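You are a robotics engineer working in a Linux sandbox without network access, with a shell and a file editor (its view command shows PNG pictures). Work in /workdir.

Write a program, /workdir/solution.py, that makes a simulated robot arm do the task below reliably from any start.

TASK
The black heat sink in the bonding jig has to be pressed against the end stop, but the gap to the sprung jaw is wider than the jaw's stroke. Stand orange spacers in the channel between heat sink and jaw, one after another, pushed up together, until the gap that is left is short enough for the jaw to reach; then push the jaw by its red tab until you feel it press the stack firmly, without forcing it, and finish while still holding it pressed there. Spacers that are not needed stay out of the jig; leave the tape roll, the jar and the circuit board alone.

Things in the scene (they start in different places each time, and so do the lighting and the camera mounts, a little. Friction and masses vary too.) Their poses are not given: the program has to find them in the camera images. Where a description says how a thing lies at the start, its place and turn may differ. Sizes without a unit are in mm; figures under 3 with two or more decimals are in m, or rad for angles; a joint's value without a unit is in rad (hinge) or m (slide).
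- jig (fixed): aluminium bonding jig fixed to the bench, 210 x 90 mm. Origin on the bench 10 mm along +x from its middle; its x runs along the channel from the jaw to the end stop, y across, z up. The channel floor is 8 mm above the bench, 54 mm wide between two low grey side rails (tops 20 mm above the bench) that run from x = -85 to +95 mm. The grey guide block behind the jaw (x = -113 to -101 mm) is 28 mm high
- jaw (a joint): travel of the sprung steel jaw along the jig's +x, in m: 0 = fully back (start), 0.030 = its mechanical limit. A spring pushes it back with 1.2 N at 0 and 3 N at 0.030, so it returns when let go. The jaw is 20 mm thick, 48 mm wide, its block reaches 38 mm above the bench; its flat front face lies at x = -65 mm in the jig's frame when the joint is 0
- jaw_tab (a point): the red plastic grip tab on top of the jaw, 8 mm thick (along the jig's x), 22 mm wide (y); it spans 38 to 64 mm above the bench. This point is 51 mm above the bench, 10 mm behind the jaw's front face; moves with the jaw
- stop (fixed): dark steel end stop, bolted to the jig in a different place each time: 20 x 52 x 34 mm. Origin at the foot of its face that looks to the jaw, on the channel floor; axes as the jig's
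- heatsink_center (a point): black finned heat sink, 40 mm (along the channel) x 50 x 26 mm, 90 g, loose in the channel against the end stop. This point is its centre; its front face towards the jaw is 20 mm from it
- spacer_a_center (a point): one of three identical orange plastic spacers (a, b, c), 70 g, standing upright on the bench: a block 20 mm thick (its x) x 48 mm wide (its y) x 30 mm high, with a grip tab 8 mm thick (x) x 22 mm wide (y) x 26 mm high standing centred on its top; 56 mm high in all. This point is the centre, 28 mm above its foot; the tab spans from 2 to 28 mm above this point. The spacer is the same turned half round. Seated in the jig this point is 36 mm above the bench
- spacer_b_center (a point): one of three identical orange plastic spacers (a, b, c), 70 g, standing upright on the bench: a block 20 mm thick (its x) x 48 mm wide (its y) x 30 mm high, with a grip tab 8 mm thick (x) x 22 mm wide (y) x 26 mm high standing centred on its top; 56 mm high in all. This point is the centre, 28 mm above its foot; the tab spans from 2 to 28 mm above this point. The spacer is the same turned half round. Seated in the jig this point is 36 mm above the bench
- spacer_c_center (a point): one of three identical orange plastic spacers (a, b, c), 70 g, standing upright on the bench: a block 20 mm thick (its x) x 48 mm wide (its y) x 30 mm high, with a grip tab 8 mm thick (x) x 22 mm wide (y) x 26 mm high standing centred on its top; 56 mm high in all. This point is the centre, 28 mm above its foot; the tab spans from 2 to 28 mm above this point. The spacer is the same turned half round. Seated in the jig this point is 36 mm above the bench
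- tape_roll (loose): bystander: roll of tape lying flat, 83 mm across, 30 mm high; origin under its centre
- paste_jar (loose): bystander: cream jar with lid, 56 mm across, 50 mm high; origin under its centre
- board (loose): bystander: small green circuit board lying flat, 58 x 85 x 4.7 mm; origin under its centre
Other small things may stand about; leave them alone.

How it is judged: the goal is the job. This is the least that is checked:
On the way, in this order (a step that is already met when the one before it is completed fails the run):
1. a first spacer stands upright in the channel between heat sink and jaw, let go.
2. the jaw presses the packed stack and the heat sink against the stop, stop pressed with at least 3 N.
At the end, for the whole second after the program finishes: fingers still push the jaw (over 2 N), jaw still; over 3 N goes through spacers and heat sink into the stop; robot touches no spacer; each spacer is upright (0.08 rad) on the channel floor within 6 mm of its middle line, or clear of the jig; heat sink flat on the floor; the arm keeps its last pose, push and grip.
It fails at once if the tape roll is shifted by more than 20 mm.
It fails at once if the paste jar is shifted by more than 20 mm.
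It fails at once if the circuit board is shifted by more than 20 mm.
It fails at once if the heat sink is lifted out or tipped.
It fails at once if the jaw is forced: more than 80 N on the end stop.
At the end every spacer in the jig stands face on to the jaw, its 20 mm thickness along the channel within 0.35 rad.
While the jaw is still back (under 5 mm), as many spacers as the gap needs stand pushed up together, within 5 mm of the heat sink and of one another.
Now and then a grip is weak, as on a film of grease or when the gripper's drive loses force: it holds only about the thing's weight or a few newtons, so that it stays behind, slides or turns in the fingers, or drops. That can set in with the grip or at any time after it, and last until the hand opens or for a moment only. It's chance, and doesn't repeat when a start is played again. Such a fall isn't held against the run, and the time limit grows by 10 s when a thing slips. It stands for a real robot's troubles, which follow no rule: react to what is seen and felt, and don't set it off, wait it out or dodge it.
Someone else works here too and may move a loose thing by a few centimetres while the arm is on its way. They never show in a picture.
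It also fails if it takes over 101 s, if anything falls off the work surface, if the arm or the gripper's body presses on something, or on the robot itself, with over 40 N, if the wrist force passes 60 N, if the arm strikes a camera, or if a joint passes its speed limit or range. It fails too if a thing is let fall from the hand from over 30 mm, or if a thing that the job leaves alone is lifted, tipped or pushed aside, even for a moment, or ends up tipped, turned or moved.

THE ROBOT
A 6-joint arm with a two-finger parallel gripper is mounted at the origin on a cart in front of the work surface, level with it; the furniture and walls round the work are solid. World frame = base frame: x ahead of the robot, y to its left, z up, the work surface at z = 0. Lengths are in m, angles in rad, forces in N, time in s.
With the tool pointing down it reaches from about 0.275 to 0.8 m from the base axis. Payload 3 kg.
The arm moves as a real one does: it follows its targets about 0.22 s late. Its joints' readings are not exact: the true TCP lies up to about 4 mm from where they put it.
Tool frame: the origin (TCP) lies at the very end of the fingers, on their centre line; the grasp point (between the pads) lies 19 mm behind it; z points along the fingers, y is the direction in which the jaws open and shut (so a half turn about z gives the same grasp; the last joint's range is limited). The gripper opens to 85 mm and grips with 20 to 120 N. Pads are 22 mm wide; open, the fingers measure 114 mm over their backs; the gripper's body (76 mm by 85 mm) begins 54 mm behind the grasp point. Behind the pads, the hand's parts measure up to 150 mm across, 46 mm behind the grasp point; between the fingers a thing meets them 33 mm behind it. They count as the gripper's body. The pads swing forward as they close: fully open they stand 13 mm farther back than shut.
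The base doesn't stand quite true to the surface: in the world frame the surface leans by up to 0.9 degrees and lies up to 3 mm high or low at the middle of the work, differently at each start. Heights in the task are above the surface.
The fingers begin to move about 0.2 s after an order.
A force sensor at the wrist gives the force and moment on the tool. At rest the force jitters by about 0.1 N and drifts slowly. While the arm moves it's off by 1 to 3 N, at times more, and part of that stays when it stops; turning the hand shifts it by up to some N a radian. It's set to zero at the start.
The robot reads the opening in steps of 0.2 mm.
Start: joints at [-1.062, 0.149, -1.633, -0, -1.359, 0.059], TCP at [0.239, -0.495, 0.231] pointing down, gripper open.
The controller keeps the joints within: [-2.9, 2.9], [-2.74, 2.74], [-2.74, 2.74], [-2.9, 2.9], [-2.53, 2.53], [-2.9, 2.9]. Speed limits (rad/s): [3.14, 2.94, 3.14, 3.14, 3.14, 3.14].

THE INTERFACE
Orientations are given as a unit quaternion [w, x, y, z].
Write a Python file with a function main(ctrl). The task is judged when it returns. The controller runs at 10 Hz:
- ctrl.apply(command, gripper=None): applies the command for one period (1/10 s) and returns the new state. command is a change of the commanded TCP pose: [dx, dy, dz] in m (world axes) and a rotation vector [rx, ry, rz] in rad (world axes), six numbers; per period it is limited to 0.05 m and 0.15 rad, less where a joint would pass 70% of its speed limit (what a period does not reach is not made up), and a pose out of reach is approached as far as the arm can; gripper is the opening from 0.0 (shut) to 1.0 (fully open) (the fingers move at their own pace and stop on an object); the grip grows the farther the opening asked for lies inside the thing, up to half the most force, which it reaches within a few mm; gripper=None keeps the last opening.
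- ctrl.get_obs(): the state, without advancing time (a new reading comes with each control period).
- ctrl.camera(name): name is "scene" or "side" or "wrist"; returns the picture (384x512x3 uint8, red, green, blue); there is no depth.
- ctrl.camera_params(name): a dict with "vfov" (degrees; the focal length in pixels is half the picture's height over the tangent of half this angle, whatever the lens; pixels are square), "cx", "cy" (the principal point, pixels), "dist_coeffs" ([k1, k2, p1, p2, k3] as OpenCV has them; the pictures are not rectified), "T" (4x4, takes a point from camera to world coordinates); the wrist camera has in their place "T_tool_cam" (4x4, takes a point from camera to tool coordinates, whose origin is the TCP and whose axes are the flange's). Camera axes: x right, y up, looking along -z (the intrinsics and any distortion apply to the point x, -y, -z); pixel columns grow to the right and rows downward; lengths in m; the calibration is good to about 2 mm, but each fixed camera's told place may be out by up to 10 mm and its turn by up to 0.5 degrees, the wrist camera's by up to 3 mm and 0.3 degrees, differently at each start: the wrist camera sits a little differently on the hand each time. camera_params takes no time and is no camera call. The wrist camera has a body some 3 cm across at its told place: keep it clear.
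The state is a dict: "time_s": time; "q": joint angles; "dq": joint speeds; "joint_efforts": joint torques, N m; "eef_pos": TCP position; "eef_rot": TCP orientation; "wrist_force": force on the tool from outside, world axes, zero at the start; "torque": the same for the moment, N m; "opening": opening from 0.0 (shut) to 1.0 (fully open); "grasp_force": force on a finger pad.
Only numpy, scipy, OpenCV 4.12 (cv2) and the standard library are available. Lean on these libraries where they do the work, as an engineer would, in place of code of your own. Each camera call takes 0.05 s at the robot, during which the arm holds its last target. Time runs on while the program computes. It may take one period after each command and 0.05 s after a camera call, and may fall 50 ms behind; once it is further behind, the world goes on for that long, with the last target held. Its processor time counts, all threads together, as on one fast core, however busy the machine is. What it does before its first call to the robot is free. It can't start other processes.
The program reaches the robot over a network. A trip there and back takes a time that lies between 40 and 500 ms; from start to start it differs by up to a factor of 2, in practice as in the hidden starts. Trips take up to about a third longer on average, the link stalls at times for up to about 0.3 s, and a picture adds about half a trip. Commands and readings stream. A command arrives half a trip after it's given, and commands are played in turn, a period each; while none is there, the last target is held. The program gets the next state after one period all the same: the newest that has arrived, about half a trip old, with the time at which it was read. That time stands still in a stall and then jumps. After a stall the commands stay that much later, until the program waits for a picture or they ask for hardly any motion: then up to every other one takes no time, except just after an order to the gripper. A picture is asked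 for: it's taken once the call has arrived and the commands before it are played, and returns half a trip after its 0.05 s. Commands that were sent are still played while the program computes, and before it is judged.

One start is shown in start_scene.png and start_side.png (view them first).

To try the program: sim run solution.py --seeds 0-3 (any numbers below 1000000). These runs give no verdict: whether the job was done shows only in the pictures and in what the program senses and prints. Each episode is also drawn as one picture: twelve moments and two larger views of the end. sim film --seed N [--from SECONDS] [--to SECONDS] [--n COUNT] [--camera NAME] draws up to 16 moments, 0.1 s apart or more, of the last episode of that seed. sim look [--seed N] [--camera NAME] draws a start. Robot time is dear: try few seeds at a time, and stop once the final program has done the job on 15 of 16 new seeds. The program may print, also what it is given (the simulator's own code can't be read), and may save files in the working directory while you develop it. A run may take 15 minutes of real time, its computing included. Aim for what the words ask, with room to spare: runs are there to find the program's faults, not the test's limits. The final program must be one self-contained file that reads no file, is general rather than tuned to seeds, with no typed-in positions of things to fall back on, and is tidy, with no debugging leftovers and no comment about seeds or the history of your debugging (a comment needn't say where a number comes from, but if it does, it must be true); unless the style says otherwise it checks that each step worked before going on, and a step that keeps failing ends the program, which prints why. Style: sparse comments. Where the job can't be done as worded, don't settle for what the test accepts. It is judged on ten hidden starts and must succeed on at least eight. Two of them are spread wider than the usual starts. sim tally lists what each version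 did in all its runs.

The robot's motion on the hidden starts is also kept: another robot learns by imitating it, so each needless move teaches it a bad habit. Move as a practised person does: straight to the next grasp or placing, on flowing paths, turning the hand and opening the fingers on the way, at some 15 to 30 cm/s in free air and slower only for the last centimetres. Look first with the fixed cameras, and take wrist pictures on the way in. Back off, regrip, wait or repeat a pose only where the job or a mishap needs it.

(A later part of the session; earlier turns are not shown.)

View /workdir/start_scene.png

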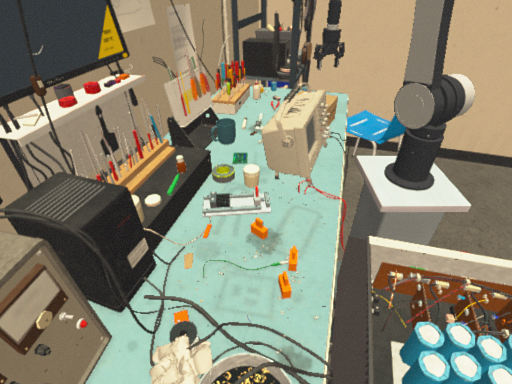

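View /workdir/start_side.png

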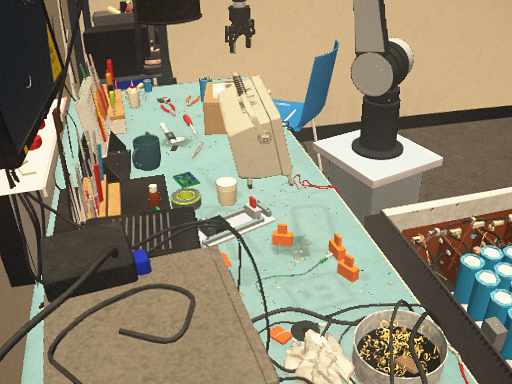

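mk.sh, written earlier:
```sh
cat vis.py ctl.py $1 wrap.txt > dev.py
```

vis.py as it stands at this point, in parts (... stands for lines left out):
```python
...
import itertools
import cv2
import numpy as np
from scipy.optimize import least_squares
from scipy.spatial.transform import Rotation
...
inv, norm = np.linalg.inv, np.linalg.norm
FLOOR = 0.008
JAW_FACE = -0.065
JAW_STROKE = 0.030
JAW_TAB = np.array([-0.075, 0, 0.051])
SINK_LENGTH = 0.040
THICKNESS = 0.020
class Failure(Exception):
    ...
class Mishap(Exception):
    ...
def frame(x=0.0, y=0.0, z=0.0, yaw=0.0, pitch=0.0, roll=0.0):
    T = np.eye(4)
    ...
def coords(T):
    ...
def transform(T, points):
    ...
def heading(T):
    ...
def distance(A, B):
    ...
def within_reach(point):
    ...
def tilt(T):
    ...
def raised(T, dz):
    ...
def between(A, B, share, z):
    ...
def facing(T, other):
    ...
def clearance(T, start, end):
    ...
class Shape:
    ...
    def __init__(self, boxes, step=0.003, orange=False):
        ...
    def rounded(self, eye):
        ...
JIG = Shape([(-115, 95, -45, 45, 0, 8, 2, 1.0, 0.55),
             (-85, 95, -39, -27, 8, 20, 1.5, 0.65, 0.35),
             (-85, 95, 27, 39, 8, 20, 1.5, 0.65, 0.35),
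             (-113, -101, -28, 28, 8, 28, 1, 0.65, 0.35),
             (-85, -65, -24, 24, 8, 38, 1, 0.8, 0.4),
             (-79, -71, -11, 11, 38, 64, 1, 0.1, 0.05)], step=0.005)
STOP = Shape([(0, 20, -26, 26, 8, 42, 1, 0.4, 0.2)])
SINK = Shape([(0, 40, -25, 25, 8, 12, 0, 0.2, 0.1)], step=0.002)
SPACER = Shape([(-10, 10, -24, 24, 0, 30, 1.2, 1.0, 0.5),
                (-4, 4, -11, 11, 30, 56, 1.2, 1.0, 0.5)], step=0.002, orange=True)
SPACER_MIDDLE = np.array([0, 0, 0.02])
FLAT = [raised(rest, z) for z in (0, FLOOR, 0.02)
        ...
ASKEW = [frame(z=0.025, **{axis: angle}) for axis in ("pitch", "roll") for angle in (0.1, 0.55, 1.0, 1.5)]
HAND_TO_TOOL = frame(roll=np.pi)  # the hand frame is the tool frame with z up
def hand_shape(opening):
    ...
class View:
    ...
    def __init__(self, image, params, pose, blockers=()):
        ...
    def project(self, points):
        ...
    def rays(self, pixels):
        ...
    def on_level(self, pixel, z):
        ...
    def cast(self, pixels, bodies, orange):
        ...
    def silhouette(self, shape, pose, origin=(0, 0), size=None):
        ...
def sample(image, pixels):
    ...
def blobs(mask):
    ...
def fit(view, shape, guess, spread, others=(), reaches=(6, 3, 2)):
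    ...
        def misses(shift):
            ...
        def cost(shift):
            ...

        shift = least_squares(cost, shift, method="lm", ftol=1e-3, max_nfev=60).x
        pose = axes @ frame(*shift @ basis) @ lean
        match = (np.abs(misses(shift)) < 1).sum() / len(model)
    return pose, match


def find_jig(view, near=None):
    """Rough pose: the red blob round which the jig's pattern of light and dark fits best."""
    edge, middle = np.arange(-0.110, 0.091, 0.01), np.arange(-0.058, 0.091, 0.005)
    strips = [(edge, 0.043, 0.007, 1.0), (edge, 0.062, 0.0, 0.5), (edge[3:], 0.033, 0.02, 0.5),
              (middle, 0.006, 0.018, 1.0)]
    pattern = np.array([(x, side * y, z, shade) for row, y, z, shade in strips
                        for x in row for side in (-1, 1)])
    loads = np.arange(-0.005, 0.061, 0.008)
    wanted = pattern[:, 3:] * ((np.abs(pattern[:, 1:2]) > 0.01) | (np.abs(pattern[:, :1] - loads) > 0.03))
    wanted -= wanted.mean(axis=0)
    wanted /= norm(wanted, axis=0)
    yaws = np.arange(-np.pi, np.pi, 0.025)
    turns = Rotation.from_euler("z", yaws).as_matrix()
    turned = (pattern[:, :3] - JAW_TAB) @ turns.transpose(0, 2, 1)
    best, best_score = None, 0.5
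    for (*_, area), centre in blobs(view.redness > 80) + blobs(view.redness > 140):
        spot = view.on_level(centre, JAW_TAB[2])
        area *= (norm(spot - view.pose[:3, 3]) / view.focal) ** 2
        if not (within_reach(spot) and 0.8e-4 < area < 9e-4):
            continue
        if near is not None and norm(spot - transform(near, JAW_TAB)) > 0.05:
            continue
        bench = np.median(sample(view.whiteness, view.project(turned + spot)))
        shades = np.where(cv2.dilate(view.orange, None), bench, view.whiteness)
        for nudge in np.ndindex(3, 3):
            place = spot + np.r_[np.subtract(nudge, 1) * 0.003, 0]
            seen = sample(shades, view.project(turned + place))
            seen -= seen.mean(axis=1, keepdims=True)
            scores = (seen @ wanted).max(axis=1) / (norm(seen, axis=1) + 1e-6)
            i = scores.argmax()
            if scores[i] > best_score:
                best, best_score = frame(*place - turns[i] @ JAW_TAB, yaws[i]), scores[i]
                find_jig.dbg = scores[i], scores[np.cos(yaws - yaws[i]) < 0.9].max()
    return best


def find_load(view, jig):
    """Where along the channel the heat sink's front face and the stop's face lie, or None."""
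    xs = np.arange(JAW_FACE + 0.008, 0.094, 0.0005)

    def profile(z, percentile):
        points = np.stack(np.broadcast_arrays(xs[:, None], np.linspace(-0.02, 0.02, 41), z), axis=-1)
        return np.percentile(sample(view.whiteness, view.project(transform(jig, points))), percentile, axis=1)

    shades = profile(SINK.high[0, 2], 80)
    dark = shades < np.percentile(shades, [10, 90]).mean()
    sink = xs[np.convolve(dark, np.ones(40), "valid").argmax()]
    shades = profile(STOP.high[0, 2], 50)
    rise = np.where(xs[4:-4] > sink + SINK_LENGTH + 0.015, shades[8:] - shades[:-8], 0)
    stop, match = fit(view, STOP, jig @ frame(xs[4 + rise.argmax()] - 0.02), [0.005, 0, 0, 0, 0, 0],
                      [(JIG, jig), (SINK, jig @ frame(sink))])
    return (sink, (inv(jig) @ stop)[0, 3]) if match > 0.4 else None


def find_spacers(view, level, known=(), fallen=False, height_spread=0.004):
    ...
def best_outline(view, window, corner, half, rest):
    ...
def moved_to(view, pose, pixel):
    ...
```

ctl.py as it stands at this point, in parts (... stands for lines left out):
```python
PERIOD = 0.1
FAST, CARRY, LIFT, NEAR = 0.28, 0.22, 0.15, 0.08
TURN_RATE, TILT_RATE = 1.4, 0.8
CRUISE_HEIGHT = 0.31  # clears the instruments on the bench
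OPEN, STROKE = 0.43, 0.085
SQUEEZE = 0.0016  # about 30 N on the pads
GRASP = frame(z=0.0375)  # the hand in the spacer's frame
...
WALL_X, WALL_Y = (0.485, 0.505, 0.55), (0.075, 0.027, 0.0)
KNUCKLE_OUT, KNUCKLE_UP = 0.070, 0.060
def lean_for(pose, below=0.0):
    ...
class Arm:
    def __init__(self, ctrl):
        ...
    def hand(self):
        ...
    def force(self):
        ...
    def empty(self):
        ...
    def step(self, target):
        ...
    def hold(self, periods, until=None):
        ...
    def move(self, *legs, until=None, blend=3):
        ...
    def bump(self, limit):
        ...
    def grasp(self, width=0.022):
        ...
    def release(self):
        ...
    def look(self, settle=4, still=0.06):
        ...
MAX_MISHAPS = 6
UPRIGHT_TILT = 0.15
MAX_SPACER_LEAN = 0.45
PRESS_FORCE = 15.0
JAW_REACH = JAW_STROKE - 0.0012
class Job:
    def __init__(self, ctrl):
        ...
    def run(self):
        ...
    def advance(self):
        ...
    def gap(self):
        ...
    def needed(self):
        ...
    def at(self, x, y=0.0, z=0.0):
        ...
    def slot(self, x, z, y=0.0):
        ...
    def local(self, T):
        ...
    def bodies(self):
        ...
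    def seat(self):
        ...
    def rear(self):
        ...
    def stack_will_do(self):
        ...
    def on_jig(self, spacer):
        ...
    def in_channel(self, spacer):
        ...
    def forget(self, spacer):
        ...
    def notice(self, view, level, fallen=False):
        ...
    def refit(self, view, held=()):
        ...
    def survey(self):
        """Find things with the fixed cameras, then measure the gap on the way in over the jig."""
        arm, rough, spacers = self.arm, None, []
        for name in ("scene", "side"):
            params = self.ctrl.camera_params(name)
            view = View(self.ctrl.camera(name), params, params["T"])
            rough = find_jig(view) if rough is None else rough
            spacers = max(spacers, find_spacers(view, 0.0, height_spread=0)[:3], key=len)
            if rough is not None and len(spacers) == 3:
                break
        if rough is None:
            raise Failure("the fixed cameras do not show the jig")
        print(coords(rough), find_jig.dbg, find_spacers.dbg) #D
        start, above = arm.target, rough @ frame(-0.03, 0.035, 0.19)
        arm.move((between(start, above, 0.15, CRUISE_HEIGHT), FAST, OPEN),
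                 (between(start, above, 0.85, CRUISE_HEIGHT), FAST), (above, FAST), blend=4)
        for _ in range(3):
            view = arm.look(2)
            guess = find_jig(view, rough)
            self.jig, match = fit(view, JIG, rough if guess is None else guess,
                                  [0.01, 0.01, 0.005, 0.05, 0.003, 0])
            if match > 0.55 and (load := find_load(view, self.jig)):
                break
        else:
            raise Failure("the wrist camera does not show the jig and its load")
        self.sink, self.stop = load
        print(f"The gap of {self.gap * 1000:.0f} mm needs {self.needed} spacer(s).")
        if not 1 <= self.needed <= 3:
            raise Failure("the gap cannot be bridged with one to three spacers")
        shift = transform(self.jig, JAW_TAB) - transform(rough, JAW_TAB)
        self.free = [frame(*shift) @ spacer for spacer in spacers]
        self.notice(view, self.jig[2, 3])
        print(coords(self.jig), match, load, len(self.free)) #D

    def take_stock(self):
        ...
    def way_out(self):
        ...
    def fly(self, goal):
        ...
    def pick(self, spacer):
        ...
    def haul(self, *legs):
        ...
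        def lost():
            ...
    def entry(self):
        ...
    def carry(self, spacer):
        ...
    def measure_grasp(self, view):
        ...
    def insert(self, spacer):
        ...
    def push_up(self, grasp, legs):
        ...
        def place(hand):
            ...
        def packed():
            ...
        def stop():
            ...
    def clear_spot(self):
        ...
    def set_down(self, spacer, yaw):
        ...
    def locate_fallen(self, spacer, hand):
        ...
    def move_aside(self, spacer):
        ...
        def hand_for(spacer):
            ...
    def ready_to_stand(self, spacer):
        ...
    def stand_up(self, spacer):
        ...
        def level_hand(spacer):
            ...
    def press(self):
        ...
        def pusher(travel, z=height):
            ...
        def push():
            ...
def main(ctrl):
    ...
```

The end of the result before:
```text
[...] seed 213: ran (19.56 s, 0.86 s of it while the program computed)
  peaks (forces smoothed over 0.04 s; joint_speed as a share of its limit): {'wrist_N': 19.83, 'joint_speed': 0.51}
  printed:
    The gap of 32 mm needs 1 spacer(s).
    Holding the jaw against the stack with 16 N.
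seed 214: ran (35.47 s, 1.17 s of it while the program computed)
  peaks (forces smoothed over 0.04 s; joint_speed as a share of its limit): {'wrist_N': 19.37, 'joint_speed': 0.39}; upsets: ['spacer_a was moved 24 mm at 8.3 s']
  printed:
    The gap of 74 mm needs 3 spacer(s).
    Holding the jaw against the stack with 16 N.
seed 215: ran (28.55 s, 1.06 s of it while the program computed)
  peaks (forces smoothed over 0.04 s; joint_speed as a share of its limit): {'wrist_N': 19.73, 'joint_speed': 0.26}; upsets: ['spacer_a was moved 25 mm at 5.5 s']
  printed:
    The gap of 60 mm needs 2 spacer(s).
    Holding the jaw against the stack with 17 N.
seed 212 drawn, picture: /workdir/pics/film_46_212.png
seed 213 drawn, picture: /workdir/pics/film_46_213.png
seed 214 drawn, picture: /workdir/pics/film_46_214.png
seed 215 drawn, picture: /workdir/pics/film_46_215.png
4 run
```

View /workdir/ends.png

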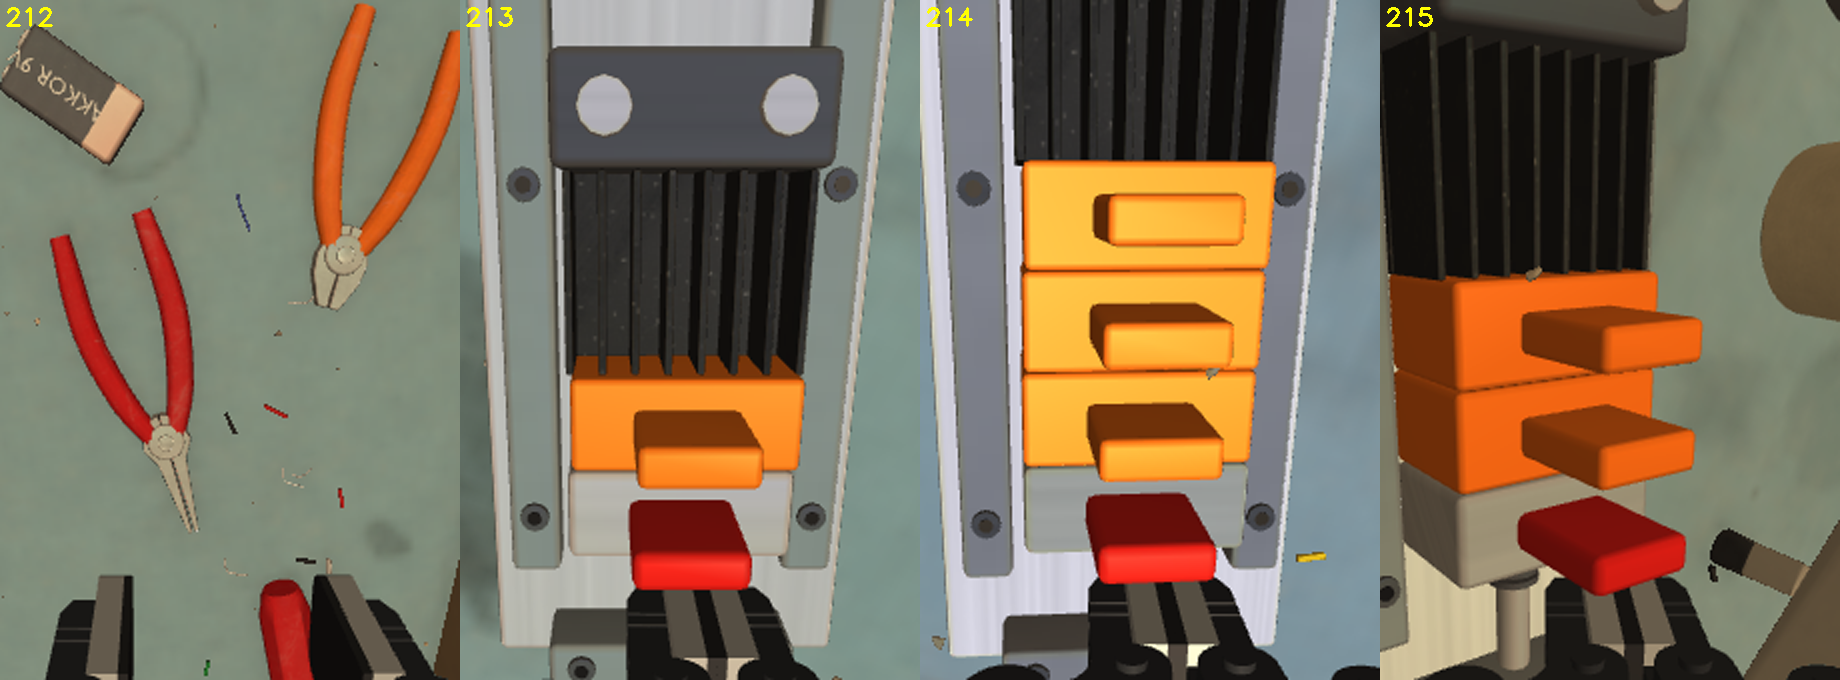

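```bash
cd /workdir && cp solution.py solution_v15.py; sim look --seed 212 --camera scene; cat tu.py t2.py t4.py | head -120; ls looks | head -3; ls pics | tail -5
```

View /workdir/pics/film_46_212.png

```text
picture: /workdir/pics/look_90.png
import cv2,numpy as np,pickle,glob,time
np.set_printoptions(precision=4,suppress=True,linewidth=200)
def mkview(S,par,n,im,o):
    if n!='wrist': return S.View(im,par[n],par[n]['T'])
    T=np.eye(4);T[:3,:3]=S.Rotation.from_quat(o['eef_rot'],scalar_first=True).as_matrix();T[:3,3]=o['eef_pos']
    return S.View(im,par[n],T@par[n]['T_tool_cam'],[(S.hand_shape(o['opening']),T@S.HAND_TO_TOOL)])
def draw(S,v,im,bodies,k=2):
    out=cv2.resize(im[...,::-1],None,fx=k,fy=k,interpolation=cv2.INTER_CUBIC)
    for sh,T in bodies:
        P=S.transform(T,sh.points);uv=v.project(P);d,_=v.cast(uv,list(bodies),True)
        for q in uv[d>S.norm(P-v.pose[:3,3],axis=1)-.001]:
            cv2.circle(out,tuple(int(round(a)) for a in (q+.5)*k-.5),1 if k>2 else 0,(0,255,0) if not sh.orange else (255,255,0),-1)
    return out
def load(n):
    D=dict(log=[],pics=[]);f=open(n if '/' in n else f'data/r_{n}.pkl','rb')
    while True:
        try: k,v=pickle.load(f)
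        except Exception: return D
        if k=='par': D[k]=v
        else: D[k].append(v)
from tu import *
import os
for n in sorted(glob.glob('data/r_*'),key=os.path.getmtime)[-4:]:
    D=load(n);c=D['pics'][0][2]['eef_pos']+np.cumsum([l[0][:3] for l in D['log']],axis=0);print(n,len(D['pics']),D['log'][-1][2]['time_s'])
    for nm,im,o,k in D['pics'][1:]:
        if o['grasp_force']<5: continue
        p=D['log'][k-1][2]
        print('  %.2f %.2f'%(p['time_s'],o['time_s']),((p['eef_pos']-c[k-1])*1000).round(1),((o['eef_pos']-c[k-1])*1000).round(1),o['dq'].round(3))
        if len(D['pics'])==5:
            for j in range(k,k+26,2): s=D['log'][j][2];print('      %.2f'%s['time_s'],c[j],s['eef_pos'],s['q'][0].round(4),s['joint_efforts'][0].round(1),s['wrist_force'].round(1),round(s['opening'],2))
from tu import *
import dev as S, os
for f in sorted(glob.glob('data/r_*'),key=os.path.getmtime):
    D=load(f)
    for k,p in enumerate(D['pics']):
        if p[0]=='wrist' and p[2]['grasp_force']>10:
            v=mkview(S,D['par'],*p[:3]);h=v.blockers[0][1]
            class A: hand=h
            class J:
                arm=A
                def bodies(s): return []
            print(f,k,end=' ');S.Job.measure_grasp(J(),v)
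D=load('106430');v=mkview(S,D['par'],*D['pics'][5][:3]);j=S.frame(0.4894,0.1294,0.0049,-0.1964,0.0046)
p,m=S.fit(v,S.SPACER,j@S.frame(-.0095,0,.008),[0.004, 0.003, 0, 0.05, 0, 0.03],[(S.JIG,j)],(10,5,3,2));print(S.coords(S.inv(j)@p),m)
scene_0.png
scene_1.png
scene_10.png
part_2_1.png
part_3_210.png
part_4_211.png
w.png
w2.png
```

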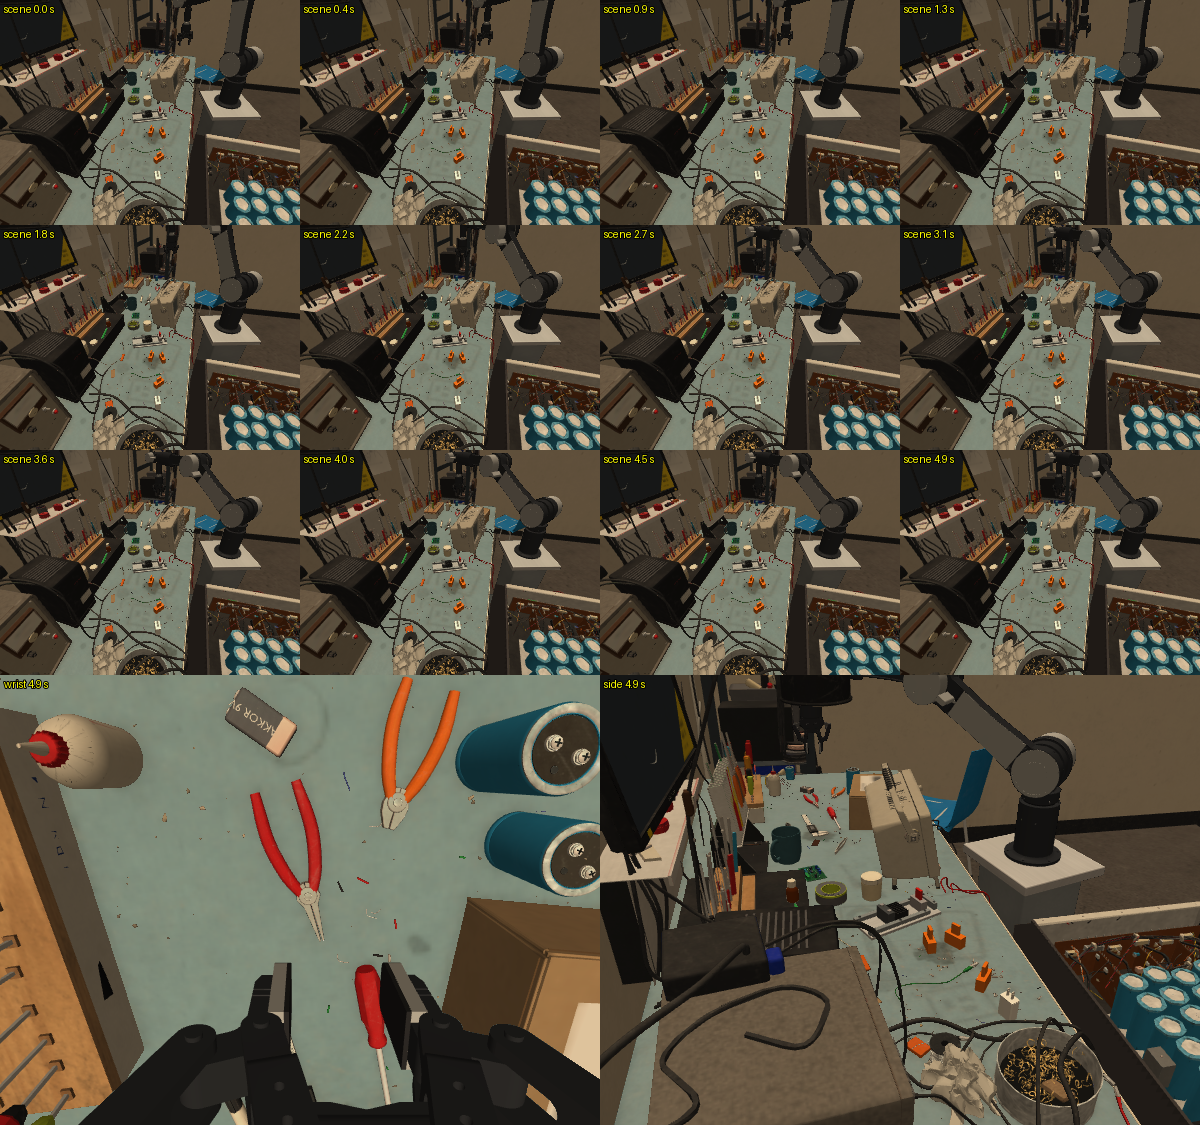

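```bash
cd /workdir && cat > snap.py <<'E'
import pickle
def main(ctrl):
    d={n:(ctrl.camera(n),ctrl.camera_params(n)) for n in ("scene","side")}
    pickle.dump(d,open("snap212.pkl","wb"))
E
sim run snap.py --seeds 212
cat > t5.py <<'E'
from tu import *
import dev as S
d=pickle.load(open('snap212.pkl','rb'))
for n,(im,p) in d.items():
    v=S.View(im,p,p['T']); j=S.find_jig(v); print(n,None if j is None else S.coords(j),S.find_jig.dbg)
    for (*b,area),c in S.blobs(v.redness>80)+S.blobs(v.redness>140):
        spot=v.on_level(c,.051); a=area*(S.norm(spot-v.pose[:3,3])/v.focal)**2
        if S.within_reach(spot): print('  ',c,area,spot,round(a*1e4,2))
im=d['scene'][0][160:230,200:300,::-1];cv2.imwrite('z.png',cv2.resize(im,None,fx=10,fy=10,interpolation=cv2.INTER_NEAREST))
E
python3 t5.py
```

View /workdir/z.png

```text
seed 212: ran (1.64 s)
  peaks (forces smoothed over 0.04 s; joint_speed as a share of its limit): {'wrist_N': 0.03, 'joint_speed': 0.0}
1 run
scene [ 0.4075 -0.6965  0.     -1.9416  0.      0.    ] (np.float64(0.6692041485228898), np.float64(0.571155138454869))
   [264.6 101.5] 10 [ 0.4621 -0.636   0.051 ] 3.09
   [270.4 101.8] 10 [ 0.4317 -0.6296  0.051 ] 3.07
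   [272.6129 189.2903] 31 [0.4654 0.1287 0.051 ] 3.18
   [309.4545 190.2727] 11 [0.349  0.1383 0.051 ] 1.14
   [336.25   210.9167] 48 [0.2869 0.2386 0.051 ] 4.36
   [334.5588 233.8824] 34 [0.3123 0.3291 0.051 ] 2.61
   [455.6154 250.1538] 13 [0.0167 0.398  0.051 ] 1.22
   [419.3333 276.5556] 9 [0.1456 0.4713 0.051 ] 0.66
   [432.5263 277.4211] 19 [0.1157 0.4752 0.051 ] 1.43
   [378.4 288. ] 10 [0.2511 0.497  0.051 ] 0.62
   [444.  290.2] 10 [0.1057 0.5098 0.051 ] 0.73
   [436.3 294.8] 10 [0.1288 0.5201 0.051 ] 0.7
   [427.4167 300.3333] 12 [0.1548 0.5323 0.051 ] 0.8
   [414.4667 309.6   ] 30 [0.1922 0.5522 0.051 ] 1.87
   [400.3333 319.8333] 18 [0.2308 0.573  0.051 ] 1.04
   [272.5 189. ] 16 [0.4657 0.1272 0.051 ] 1.65
   [336.3333 202.3333] 12 [0.2777 0.2003 0.051 ] 1.17
   [410.     312.7692] 13 [0.2046 0.5587 0.051 ] 0.79
   [401.     319.5556] 9 [0.2292 0.5725 0.051 ] 0.52
side [ 0.456  -0.5242  0.     -1.8916  0.      0.    ] (np.float64(0.605394486527512), np.float64(0.4082894970619648))
   [170.6923  97.4615] 26 [ 0.51   -0.5958  0.051 ] 3.73
   [178.1905  95.9524] 21 [ 0.4796 -0.5978  0.051 ] 3.04
   [192.4151 109.0377] 53 [ 0.4796 -0.45    0.051 ] 6.71
   [297.381  175.6667] 21 [0.4    0.1274 0.051 ] 1.55
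   [322.4659 183.2045] 88 [0.3614 0.1923 0.051 ] 6.26
   [274.8095 185.4762] 63 [0.4807 0.1464 0.051 ] 4.33
   [458. 227.] 9 [0.1823 0.5145 0.051 ] 0.56
   [445.2857 230.5   ] 14 [0.2216 0.5102 0.051 ] 0.84
   [429.375  239.3125] 16 [0.2816 0.5184 0.051 ] 0.9
   [452.     259.6667] 12 [0.2893 0.6001 0.051 ] 0.62
   [447.  269.1] 10 [0.3231 0.6186 0.051 ] 0.49
   [178.2353  95.8824] 17 [ 0.4792 -0.5985  0.051 ] 2.47
   [170.7391  97.4783] 23 [ 0.5099 -0.5956  0.051 ] 3.3
   [192.2444 109.    ] 45 [ 0.48   -0.4506  0.051 ] 5.7
   [324.5867 183.7467] 75 [0.3579 0.1972 0.051 ] 5.32
   [274.9811 185.5849] 53 [0.4806 0.1471 0.051 ] 3.64
   [452.     259.6667] 12 [0.2893 0.6001 0.051 ] 0.62
   [447.  269.1] 10 [0.3231 0.6186 0.051 ] 0.49
```

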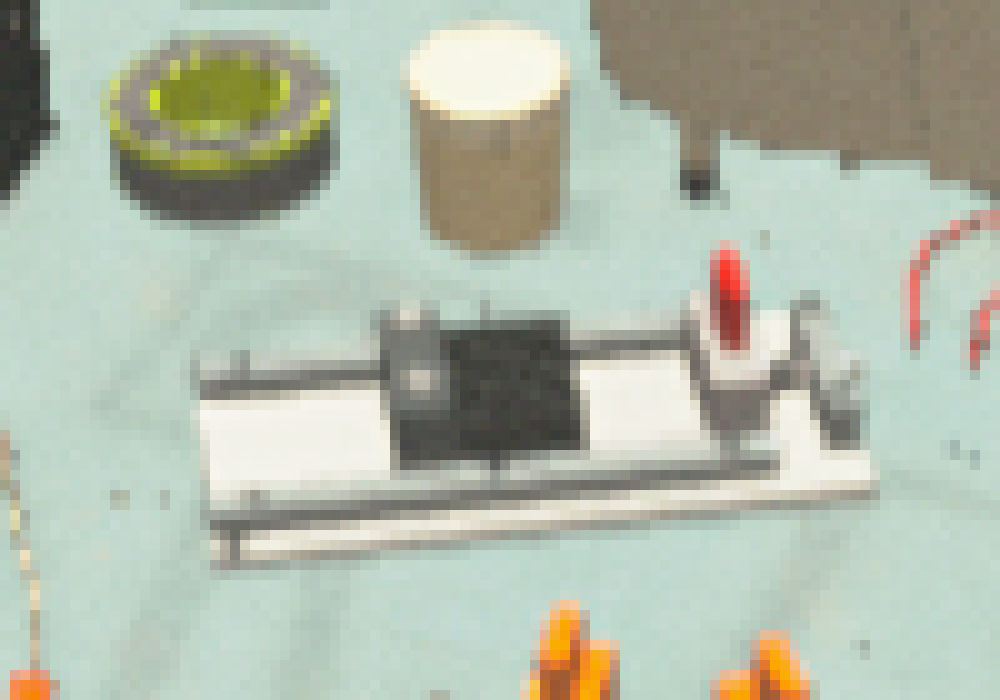

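```bash
cd /workdir && for s in $(seq 300 379); do f=$(sim look --seed $s --camera scene | sed 's/picture: //'); cp $f looks/scene_$s.png; done; ls looks | wc -l; python3 -c "
import cv2,pickle
a=cv2.imread('pics/look_90.png');b=pickle.load(open('snap212.pkl','rb'))['scene'][0][...,::-1];print(a.shape,a.mean(),b.mean())
from tu import *
for f in glob.glob('data/r_*')[:8]:
    D=load(f);print(D['par']['scene']['T'][:3].ravel(),D['par']['scene']['vfov'])
"
```

```text
164
(384, 512, 3) 123.0982682969835 123.09703063964844
[-0.9998  0.0127 -0.018   0.5487 -0.022  -0.6151  0.7881  0.8356 -0.001   0.7884  0.6152  0.5978] 67.6978981944348
[-0.9997  0.0165 -0.0172  0.5177 -0.0237 -0.6004  0.7994  0.8385  0.0028  0.7995  0.6006  0.5678] 67.6978981944348
[-0.9994  0.0311 -0.0149  0.5262 -0.031  -0.6191  0.7847  0.8604  0.0152  0.7847  0.6197  0.5913] 67.6978981944348
[-0.9997  0.0172  0.0154  0.5612  0.0012 -0.6277  0.7784  0.8489  0.023   0.7782  0.6276  0.5851] 67.6978981944348
[-0.9979  0.0473 -0.045   0.5253 -0.0646 -0.6193  0.7825  0.8548  0.0091  0.7837  0.621   0.5861] 67.6978981944348
[-0.998   0.0547 -0.0323  0.5242 -0.059  -0.6117  0.7889  0.864   0.0234  0.7892  0.6137  0.58  ] 67.6978981944348
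[-0.9998  0.0201  0.0038  0.5588 -0.0095 -0.6208  0.7839  0.86    0.0181  0.7837  0.6209  0.6045] 67.6978981944348
[-0.9993  0.0373 -0.0034  0.5459 -0.0265 -0.6396  0.7682  0.8477  0.0265  0.7678  0.6402  0.6125] 67.6978981944348
```

```bash
cd /workdir && cat > t6.py <<'E'
from tu import *
import dev as S
from dev import *
def sets():
    P=[load(f)['par']['scene'] for f in sorted(glob.glob('data/r_*'))]
    nom=dict(P[0]);T=np.mean([p['T'] for p in P],axis=0);u,_,vt=np.linalg.svd(T[:3,:3]);T[:3,:3]=u@vt;nom['T']=T
    d=pickle.load(open('snap212.pkl','rb'))
    yield '212',*d['scene']
    yield '212side',*d['side']
    for f in sorted(glob.glob('looks/scene_*')): yield f,cv2.imread(f)[...,::-1].copy(),nom
def cands(view):
    edge, middle = np.arange(-0.110, 0.091, 0.01), np.arange(-0.058, 0.091, 0.005)
    strips = [(edge, 0.043, 0.007, 1.0), (edge, 0.062, 0.0, 0.5), (edge[3:], 0.033, 0.02, 0.5),(middle, 0.006, 0.018, 1.0)]
    pattern = np.array([(x, side * y, z, shade) for row, y, z, shade in strips for x in row for side in (-1, 1)])
    loads = np.arange(-0.005, 0.061, 0.008)
    wanted = pattern[:, 3:] * ((np.abs(pattern[:, 1:2]) > 0.01) | (np.abs(pattern[:, :1] - loads) > 0.03))
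    wanted -= wanted.mean(axis=0); wanted /= norm(wanted, axis=0)
    yaws = np.arange(-np.pi, np.pi, 0.025)
    turns = Rotation.from_euler("z", yaws).as_matrix()
    turned = (pattern[:, :3] - JAW_TAB) @ turns.transpose(0, 2, 1)
    for (*_, area), centre in blobs(view.redness > 80) + blobs(view.redness > 140):
        spot = view.on_level(centre, JAW_TAB[2])
        area *= (norm(spot - view.pose[:3, 3]) / view.focal) ** 2
        if not (within_reach(spot) and 0.8e-4 < area < 9e-4): continue
        bench = np.median(sample(view.whiteness, view.project(turned + spot)))
        shades = np.where(cv2.dilate(view.orange, None), bench, view.whiteness)
        best=(0,)
        for nudge in np.ndindex(3, 3):
            place = spot + np.r_[np.subtract(nudge, 1) * 0.003, 0]
            seen = sample(shades, view.project(turned + place))
            seen -= seen.mean(axis=1, keepdims=True)
            sc=(seen @ wanted); scores = sc.max(axis=1) / (norm(seen, axis=1) + 1e-6)
            i = scores.argmax()
            if scores[i]>best[0]: best=scores[i],frame(*place - turns[i] @ JAW_TAB, yaws[i]),loads[sc[i].argmax()]
        yield best
if __name__=='__main__':
  R=[]
  for n,im,p in sets():
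    v=View(im,p,p['T']);t=[];f=[]
    for sc,T,l in cands(v):
        if sc<.35: continue
        T2,m=fit(v,JIG,T,[.005,.005,0,.1,0,0],[(SINK,T@frame(l-.03)),(STOP,T@frame(l+.01))],(3,2))
        c=coords(T);ok=0<c[1]<.32 and abs(c[3])<.8 and c[0]>.38
        (t if ok else f).append((sc,m,*c[[0,1,3]]))
    t=max(t,default=(0,)*5);R.append([*t,*max(f,default=(0,)*5),max([x[1] for x in f],default=0)])
    if t[0]-R[-1][5]<.12 or t[0]<.6: print(n,np.round(R[-1],2))
  R=np.array(R);print(np.percentile(R,[0,2,10,50,90,98,100],axis=0).round(2))
E
python3 t6.py
```

```text
212 [ 0.67  0.86  0.54  0.15  0.28  0.67  0.36  0.41 -0.7  -1.94  0.45]
212side [ 0.53  0.27  0.42  0.17 -0.37  0.61  0.15  0.46 -0.52 -1.89  0.33]
looks/scene_0.png [ 0.73  0.87  0.54  0.22  0.13  0.62  0.32  0.44 -0.58 -2.77  0.32]
looks/scene_10.png [ 0.7   0.86  0.54  0.24 -0.22  0.59  0.23  0.37 -0.57  3.13  0.28]
looks/scene_11.png [ 0.72  0.63  0.55  0.24 -0.27  0.64  0.3   0.42 -0.69 -1.89  0.32]
looks/scene_14.png [ 0.71  0.91  0.58  0.19  0.18  0.61  0.28  0.37 -0.55 -2.87  0.3 ]
looks/scene_16.png [ 0.7   0.87  0.64  0.19  0.08  0.66  0.37  0.46 -0.65 -1.94  0.37]
looks/scene_18.png [ 0.71  0.86  0.57  0.23  0.13  0.62  0.45  0.45 -0.62 -1.97  0.45]
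looks/scene_2.png [ 0.7   0.76  0.54  0.22 -0.07  0.59  0.38  0.4  -0.57 -3.07  0.38]
looks/scene_20.png [ 0.66  0.81  0.56  0.18  0.13  0.58  0.23  0.34 -0.63 -3.09  0.27]
looks/scene_22.png [ 0.72  0.87  0.6   0.12  0.11  0.61  0.3   0.34 -0.59 -3.02  0.3 ]
looks/scene_27.png [0.69 0.91 0.49 0.26 0.08 0.61 0.24 0.46 0.19 1.03 0.37]
looks/scene_28.png [ 0.73  0.84  0.5   0.14 -0.07  0.67  0.39  0.41 -0.68 -1.94  0.39]
looks/scene_29.png [ 0.69  0.73  0.49  0.24  0.41  0.62  0.26  0.41 -0.5   2.96  0.27]
looks/scene_3.png [ 0.66  0.88  0.57  0.17  0.28  0.55  0.35  0.4  -0.59 -3.04  0.35]
looks/scene_30.png [ 0.69  0.82  0.55  0.12  0.03  0.67  0.46  0.4  -0.68 -1.99  0.46]
looks/scene_300.png [ 0.66  0.81  0.57  0.12 -0.04  0.55  0.25  0.41  0.05 -1.77  0.26]
looks/scene_304.png [ 0.69  0.91  0.58  0.31  0.18  0.67  0.41  0.44 -0.71 -1.94  0.41]
looks/scene_307.png [ 0.7   0.89  0.52  0.18  0.21  0.6   0.29  0.37 -0.56 -2.97  0.29]
looks/scene_309.png [0.   0.   0.   0.   0.   0.75 0.89 0.51 0.34 0.16 0.89]
looks/scene_311.png [ 0.73  0.82  0.58  0.12  0.16  0.63  0.44  0.47 -0.69 -1.94  0.44]
looks/scene_312.png [ 0.72  0.79  0.53  0.12 -0.19  0.61  0.4   0.43 -0.61 -1.97  0.4 ]
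looks/scene_317.png [ 0.73  0.74  0.59  0.19  0.06  0.66  0.39  0.41 -0.63 -1.97  0.39]
looks/scene_320.png [ 0.71  0.89  0.51  0.17  0.26  0.61  0.26  0.45 -0.52  1.68  0.32]
looks/scene_321.png [ 0.67  0.86  0.65  0.19 -0.19  0.62  0.31  0.4  -0.56 -2.99  0.33]
looks/scene_323.png [ 0.73  0.81  0.6   0.16  0.13  0.67  0.33  0.41 -0.65 -1.94  0.33]
looks/scene_324.png [ 0.73  0.81  0.49  0.17 -0.04  0.68  0.35  0.45 -0.62 -1.94  0.35]
looks/scene_325.png [ 0.69  0.85  0.53  0.18  0.23  0.6   0.31  0.39 -0.65 -2.87  0.31]
looks/scene_326.png [ 0.73  0.83  0.56  0.15  0.23  0.62  0.37  0.39 -0.64 -2.94  0.37]
looks/scene_328.png [ 0.69  0.87  0.53  0.15 -0.09  0.62  0.38  0.39 -0.57 -2.97  0.38]
looks/scene_331.png [ 0.7   0.76  0.61  0.17  0.08  0.68  0.44  0.45 -0.62 -1.92  0.44]
looks/scene_333.png [ 0.71  0.81  0.63  0.16  0.26  0.61  0.31  0.43 -0.56 -2.94  0.31]
looks/scene_334.png [ 0.74  0.84  0.55  0.18 -0.09  0.65  0.43  0.43 -0.57 -1.99  0.43]
looks/scene_335.png [ 0.72  0.81  0.62  0.2   0.23  0.62  0.38  0.37 -0.68 -1.97  0.38]
looks/scene_338.png [ 0.73  0.83  0.6   0.12  0.23  0.63  0.39  0.42 -0.46  1.53  0.39]
looks/scene_339.png [ 0.72  0.9   0.54  0.23  0.31  0.68  0.3   0.49 -0.45  1.63  0.3 ]
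looks/scene_34.png [ 0.7   0.85  0.46  0.25  0.11  0.6   0.28  0.38 -0.6   2.96  0.3 ]
looks/scene_343.png [ 0.71  0.79  0.59  0.18 -0.04  0.66  0.4   0.42 -0.62 -1.97  0.4 ]
looks/scene_346.png [ 0.7   0.86  0.52  0.15 -0.17  0.59  0.25  0.35 -0.55  3.01  0.29]
looks/scene_348.png [ 0.72  0.74  0.51  0.15 -0.24  0.62  0.28  0.34 -0.57 -2.79  0.28]
looks/scene_349.png [ 0.75  0.69  0.55  0.15 -0.14  0.66  0.38  0.46 -0.57 -1.97  0.38]
looks/scene_35.png [ 0.72  0.86  0.57  0.17  0.06  0.64  0.31  0.49 -0.44  1.58  0.32]
looks/scene_354.png [ 0.63  0.86  0.51  0.25  0.26  0.63  0.43  0.43 -0.66 -1.94  0.43]
looks/scene_357.png [ 0.71  0.85  0.63  0.24  0.26  0.64  0.27  0.49 -0.39  1.68  0.28]
looks/scene_358.png [ 0.73  0.89  0.64  0.22  0.28  0.62  0.34  0.42 -0.56 -2.97  0.34]
looks/scene_361.png [ 0.7   0.86  0.61  0.21 -0.02  0.65  0.35  0.42 -0.46  1.56  0.35]
looks/scene_362.png [ 0.7   0.81  0.51  0.18 -0.02  0.6   0.38  0.44 -0.68 -2.09  0.38]
looks/scene_364.png [ 0.66  0.86  0.48  0.16  0.31  0.56  0.4   0.37 -0.57  2.93  0.4 ]
looks/scene_366.png [ 0.72  0.7   0.52  0.11  0.01  0.6   0.33  0.32 -0.63  3.01  0.33]
looks/scene_367.png [ 0.7   0.75  0.62  0.14 -0.17  0.68  0.41  0.44 -0.6  -1.94  0.41]
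looks/scene_369.png [ 0.72  0.8   0.61  0.24 -0.17  0.64  0.43  0.4  -0.6  -1.97  0.43]
looks/scene_37.png [ 0.73  0.86  0.53  0.21 -0.02  0.64  0.39  0.43 -0.67 -1.97  0.39]
looks/scene_370.png [ 0.73  0.84  0.61  0.21  0.08  0.65  0.42  0.46 -0.65 -1.97  0.42]
looks/scene_371.png [ 0.75  0.68  0.46  0.2  -0.17  0.63  0.24  0.39 -0.44 -2.87  0.28]
looks/scene_374.png [ 0.72  0.84  0.56  0.23  0.08  0.62  0.38  0.48 -0.6  -1.89  0.38]
looks/scene_377.png [ 0.73  0.83  0.5   0.18  0.03  0.68  0.41  0.43 -0.58 -1.99  0.41]
looks/scene_379.png [ 0.72  0.74  0.55  0.18 -0.12  0.65  0.41  0.37 -0.63 -1.99  0.41]
looks/scene_41.png [ 0.69  0.89  0.5   0.25  0.16  0.61  0.39  0.41 -0.72 -1.94  0.39]
looks/scene_43.png [ 0.66  0.84  0.63  0.13 -0.19  0.62  0.26  0.44 -0.53  1.66  0.3 ]
looks/scene_44.png [ 0.71  0.83  0.61  0.19  0.21  0.65  0.21  0.47 -0.4   1.61  0.21]
looks/scene_46.png [ 0.68  0.91  0.49  0.18  0.36  0.6   0.38  0.43 -0.72 -2.02  0.38]
looks/scene_47.png [ 0.72  0.88  0.6   0.18  0.08  0.62  0.48  0.42 -0.71 -1.97  0.48]
looks/scene_48.png [ 0.72  0.88  0.49  0.18  0.13  0.62  0.32  0.39 -0.57 -2.84  0.32]
looks/scene_5.png [ 0.72  0.86  0.58  0.18  0.06  0.64  0.41  0.43 -0.43  1.58  0.41]
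looks/scene_50.png [ 0.71  0.88  0.57  0.2   0.23  0.6   0.3   0.34 -0.62 -3.02  0.3 ]
looks/scene_53.png [ 0.7   0.82  0.6   0.19 -0.09  0.61  0.41  0.4  -0.64 -2.07  0.44]
looks/scene_54.png [ 0.72  0.84  0.51  0.18  0.06  0.68  0.4   0.46 -0.63 -1.92  0.4 ]
looks/scene_55.png [ 0.72  0.89  0.53  0.27 -0.09  0.69  0.34  0.46 -0.66 -1.92  0.34]
looks/scene_8.png [ 0.72  0.86  0.51  0.25  0.21  0.64  0.3   0.36 -0.52  2.98  0.36]
[[ 0.    0.    0.    0.   -0.37  0.43  0.1  -0.06 -0.72 -3.14  0.18]
 [ 0.65  0.57  0.45  0.11 -0.22  0.46  0.12  0.28 -0.71 -3.12  0.2 ]
 [ 0.69  0.71  0.49  0.12 -0.17  0.52  0.17  0.34 -0.66 -2.99  0.26]
 [ 0.72  0.85  0.54  0.18  0.06  0.6   0.31  0.41 -0.57 -1.94  0.33]
 [ 0.74  0.89  0.63  0.24  0.26  0.66  0.41  0.46  0.1   2.68  0.41]
 [ 0.75  0.91  0.64  0.27  0.37  0.68  0.45  0.49  0.32  3.06  0.45]
 [ 0.76  0.92  0.66  0.31  0.43  0.75  0.89  0.56  0.37  3.13  0.89]]
```

```bash
cd /workdir && python3 - <<'E'
s=open('vis.py').read()
def r(a,b):
    global s
    assert s.count(a)==1,a
    s=s.replace(a,b)
r('''def find_jig(view, near=None):
    """Rough pose: the red blob round which the jig's pattern of light and dark fits best."""
''','''def jig_guesses(view, near=None):
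    """Rough poses, best first: red blobs with the jig's pattern of light and dark round them."""
''')
r('''    best, best_score = None, 0.5
    for (*_, area)''','''    guesses = []
    for (*_, area)''')
r('''        for nudge in np.ndindex(3, 3):
''','''        best_score, best = 0.5, None
        for nudge in np.ndindex(3, 3):
''')
r('''                best, best_score = frame(*place - turns[i] @ JAW_TAB, yaws[i]), scores[i]
                find_jig.dbg = scores[i], scores[np.cos(yaws - yaws[i]) < 0.9].max()
    return best
''','''                best_score, best = scores[i], frame(*place - turns[i] @ JAW_TAB, yaws[i])
        if best is not None:
            guesses.append((best_score, best))
    return [pose for _, pose in sorted(guesses, key=lambda item: -item[0])]


def find_jig(view):
    """The guess that the picture's edges bear out best, or None."""
    fits = [fit(view, JIG, guess, [0.005, 0.005, 0, 0.1, 0, 0], reaches=(3, 2)) for guess in jig_guesses(view)[:5]]
    find_jig.dbg = [(round(m, 2), *coords(p)[[0, 1, 3]].round(2)) for p, m in fits]
    pose, match = max(fits, key=lambda item: item[1], default=(None, 0))
    return pose if match > 0.45 else None
''')
open('vis.py','w').write(s)
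s=open('ctl.py').read()
r('''            guess = find_jig(view, rough)
            self.jig, match = fit(view, JIG, rough if guess is None else guess,
                                  [0.01, 0.01, 0.005, 0.05, 0.003, 0])
''','''            guess, *_ = *jig_guesses(view, rough), rough
            self.jig, match = fit(view, JIG, guess, [0.01, 0.01, 0.005, 0.05, 0.003, 0])
''')
open('ctl.py','w').write(s)
E
sh mk.sh; cat > t7.py <<'E'
from t6 import *
R=[]
for n,im,p in sets():
    v=View(im,p,p['T']);t0=time.process_time();j=find_jig(v);dt=time.process_time()-t0
    ok=lambda d:0<d[2]<.36 and abs(d[3])<.8 and d[1]>.38
    t=max([d[0] for d in find_jig.dbg if ok(d)],default=0);f=max([d[0] for d in find_jig.dbg if not ok(d)],default=0)
    sp=find_spacers(v,0.,height_spread=0);xy=np.array([s[:2,3] for s in sp]).reshape(-1,2)
    R.append((t,f,dt))
    if t<.6 or t-f<.2: print(n,find_jig.dbg)
    if len(sp)!=3 or (xy[:,1]<.1).any() or (xy[:,0]>.66).any(): print('   SP',n,xy.round(2).tolist(),np.array(find_spacers.dbg))
print(np.percentile(R,[0,2,10,50,90,98,100],axis=0).round(2))
E
python3 t7.py | sed 's/np.float64//g'
```

```text
212side [((0.18), (0.46), (-0.53), (-1.89)), ((0.19), (0.46), (-0.53), (-1.89)), ((0.18), (0.49), (-0.67), (-1.79)), ((0.18), (0.49), (-0.67), (-1.79)), ((0.29), (0.42), (0.17), (-0.26))]
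looks/scene_11.png [((0.59), (0.55), (0.24), (-0.25)), ((0.59), (0.55), (0.24), (-0.25)), ((0.37), (0.43), (-0.68), (-1.86)), ((0.37), (0.41), (-0.61), (-2.83))]
looks/scene_23.png [((0.55), (0.52), (0.16), (0.02)), ((0.55), (0.52), (0.16), (0.02)), ((0.1), (0.32), (0.23), (1.91))]
   SP looks/scene_319.png [[0.39, 0.42], [0.54, 0.34]] [0.96 0.96]
   SP looks/scene_359.png [[0.46, 0.32], [0.68, 0.25], [0.62, 0.28]] [0.85 0.76 0.96]
looks/scene_378.png [((0.49), (0.52), (0.21), (-0.19)), ((0.48), (0.52), (0.21), (-0.19)), ((0.36), (0.42), (-0.6), (-2.72)), ((0.28), (0.45), (-0.59), (-2.8))]
looks/scene_45.png [((0.54), (0.53), (0.11), (-0.12)), ((0.54), (0.53), (0.11), (-0.12)), ((0.13), (0.32), (0.22), (1.86)), ((0.43), (0.5), (0.11), (-0.01))]
[[0.29 0.   0.17]
 [0.55 0.   0.24]
 [0.67 0.17 0.32]
 [0.79 0.36 0.45]
 [0.83 0.42 0.59]
 [0.85 0.44 0.69]
 [0.85 0.46 0.78]]
```

```bash
cd /workdir && python3 - <<'E'
s=open('vis.py').read()
def r(a,b):
    global s
    assert s.count(a)==1,a
    s=s.replace(a,b)
r('''    """Rough poses, best first: red blobs with the jig's pattern of light and dark round them."""
''','''    """Red blobs with the jig's pattern of light and dark round them: rough jig and stop poses, best first."""
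''')
r('''            scores = (seen @ wanted).max(axis=1) / (norm(seen, axis=1) + 1e-6)
            i = scores.argmax()
            if scores[i] > best_score:
                best_score, best = scores[i], frame(*place - turns[i] @ JAW_TAB, yaws[i])
        if best is not None:
            guesses.append((best_score, best))
    return [pose for _, pose in sorted(guesses, key=lambda item: -item[0])]
''','''            scores = seen @ wanted / (norm(seen, axis=1, keepdims=True) + 1e-6)
            i, j = np.unravel_index(scores.argmax(), scores.shape)
            if scores[i, j] > best_score:
                jig = frame(*place - turns[i] @ JAW_TAB, yaws[i])
                best_score, best = scores[i, j], (jig, jig @ frame(loads[j] + 0.01))
        if best:
            guesses.append((best_score, best))
    return [poses for _, poses in sorted(guesses, key=lambda item: -item[0])]
''')
a=s.index('    fits = [fit(view, JIG');b=s.index('def find_load')
s=s[:a]+'''    best, best_match = None, 0.4
    find_jig.dbg = []
    for guess, stop in jig_guesses(view):
        jig, match = fit(view, JIG, guess, [0.005, 0.005, 0, 0.1, 0, 0],
                         [(STOP, stop), (SINK, stop @ frame(-SINK_LENGTH))], (3, 2))
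        find_jig.dbg = find_jig.dbg + [(round(match, 2), *coords(jig)[[0, 1, 3]].round(2))]
        if match > best_match:
            best, best_match = jig, match
        if best_match > 0.65:
            break
    return best


'''+s[b:]
open('vis.py','w').write(s)
s=open('ctl.py').read()
r('''            guess, *_ = *jig_guesses(view, rough), rough
''','''            guess = next((jig for jig, _ in jig_guesses(view, rough)), rough)
''')
open('ctl.py','w').write(s)
E
sh mk.sh; python3 t7.py | sed 's/np.float64//g'
```

```text
212side [((0.15), (0.46), (-0.52), (-1.91)), ((0.17), (0.46), (-0.53), (-1.87)), ((0.14), (0.48), (-0.67), (-1.81)), ((0.15), (0.48), (-0.67), (-1.81)), ((0.27), (0.42), (0.17), (-0.26)), ((0.17), (0.44), (-0.54), (2.12)), ((0.24), (0.34), (0.13), (-1.69)), ((0.17), (0.44), (-0.54), (2.11))]
   SP looks/scene_319.png [[0.39, 0.42], [0.54, 0.34]] [0.96 0.96]
   SP looks/scene_359.png [[0.46, 0.32], [0.68, 0.25], [0.62, 0.28]] [0.85 0.76 0.96]
looks/scene_378.png [((0.54), (0.52), (0.21), (-0.19)), ((0.53), (0.52), (0.21), (-0.19)), ((0.35), (0.42), (-0.6), (-2.68)), ((0.33), (0.45), (-0.59), (-2.76))]
looks/scene_45.png [((0.58), (0.53), (0.11), (-0.12)), ((0.58), (0.53), (0.11), (-0.12)), ((0.15), (0.32), (0.22), (1.84)), ((0.44), (0.5), (0.11), (-0.03))]
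[[0.27 0.   0.16]
 [0.6  0.   0.18]
 [0.71 0.   0.24]
 [0.85 0.   0.36]
 [0.89 0.   0.49]
 [0.91 0.33 0.55]
 [0.92 0.43 0.61]]
```

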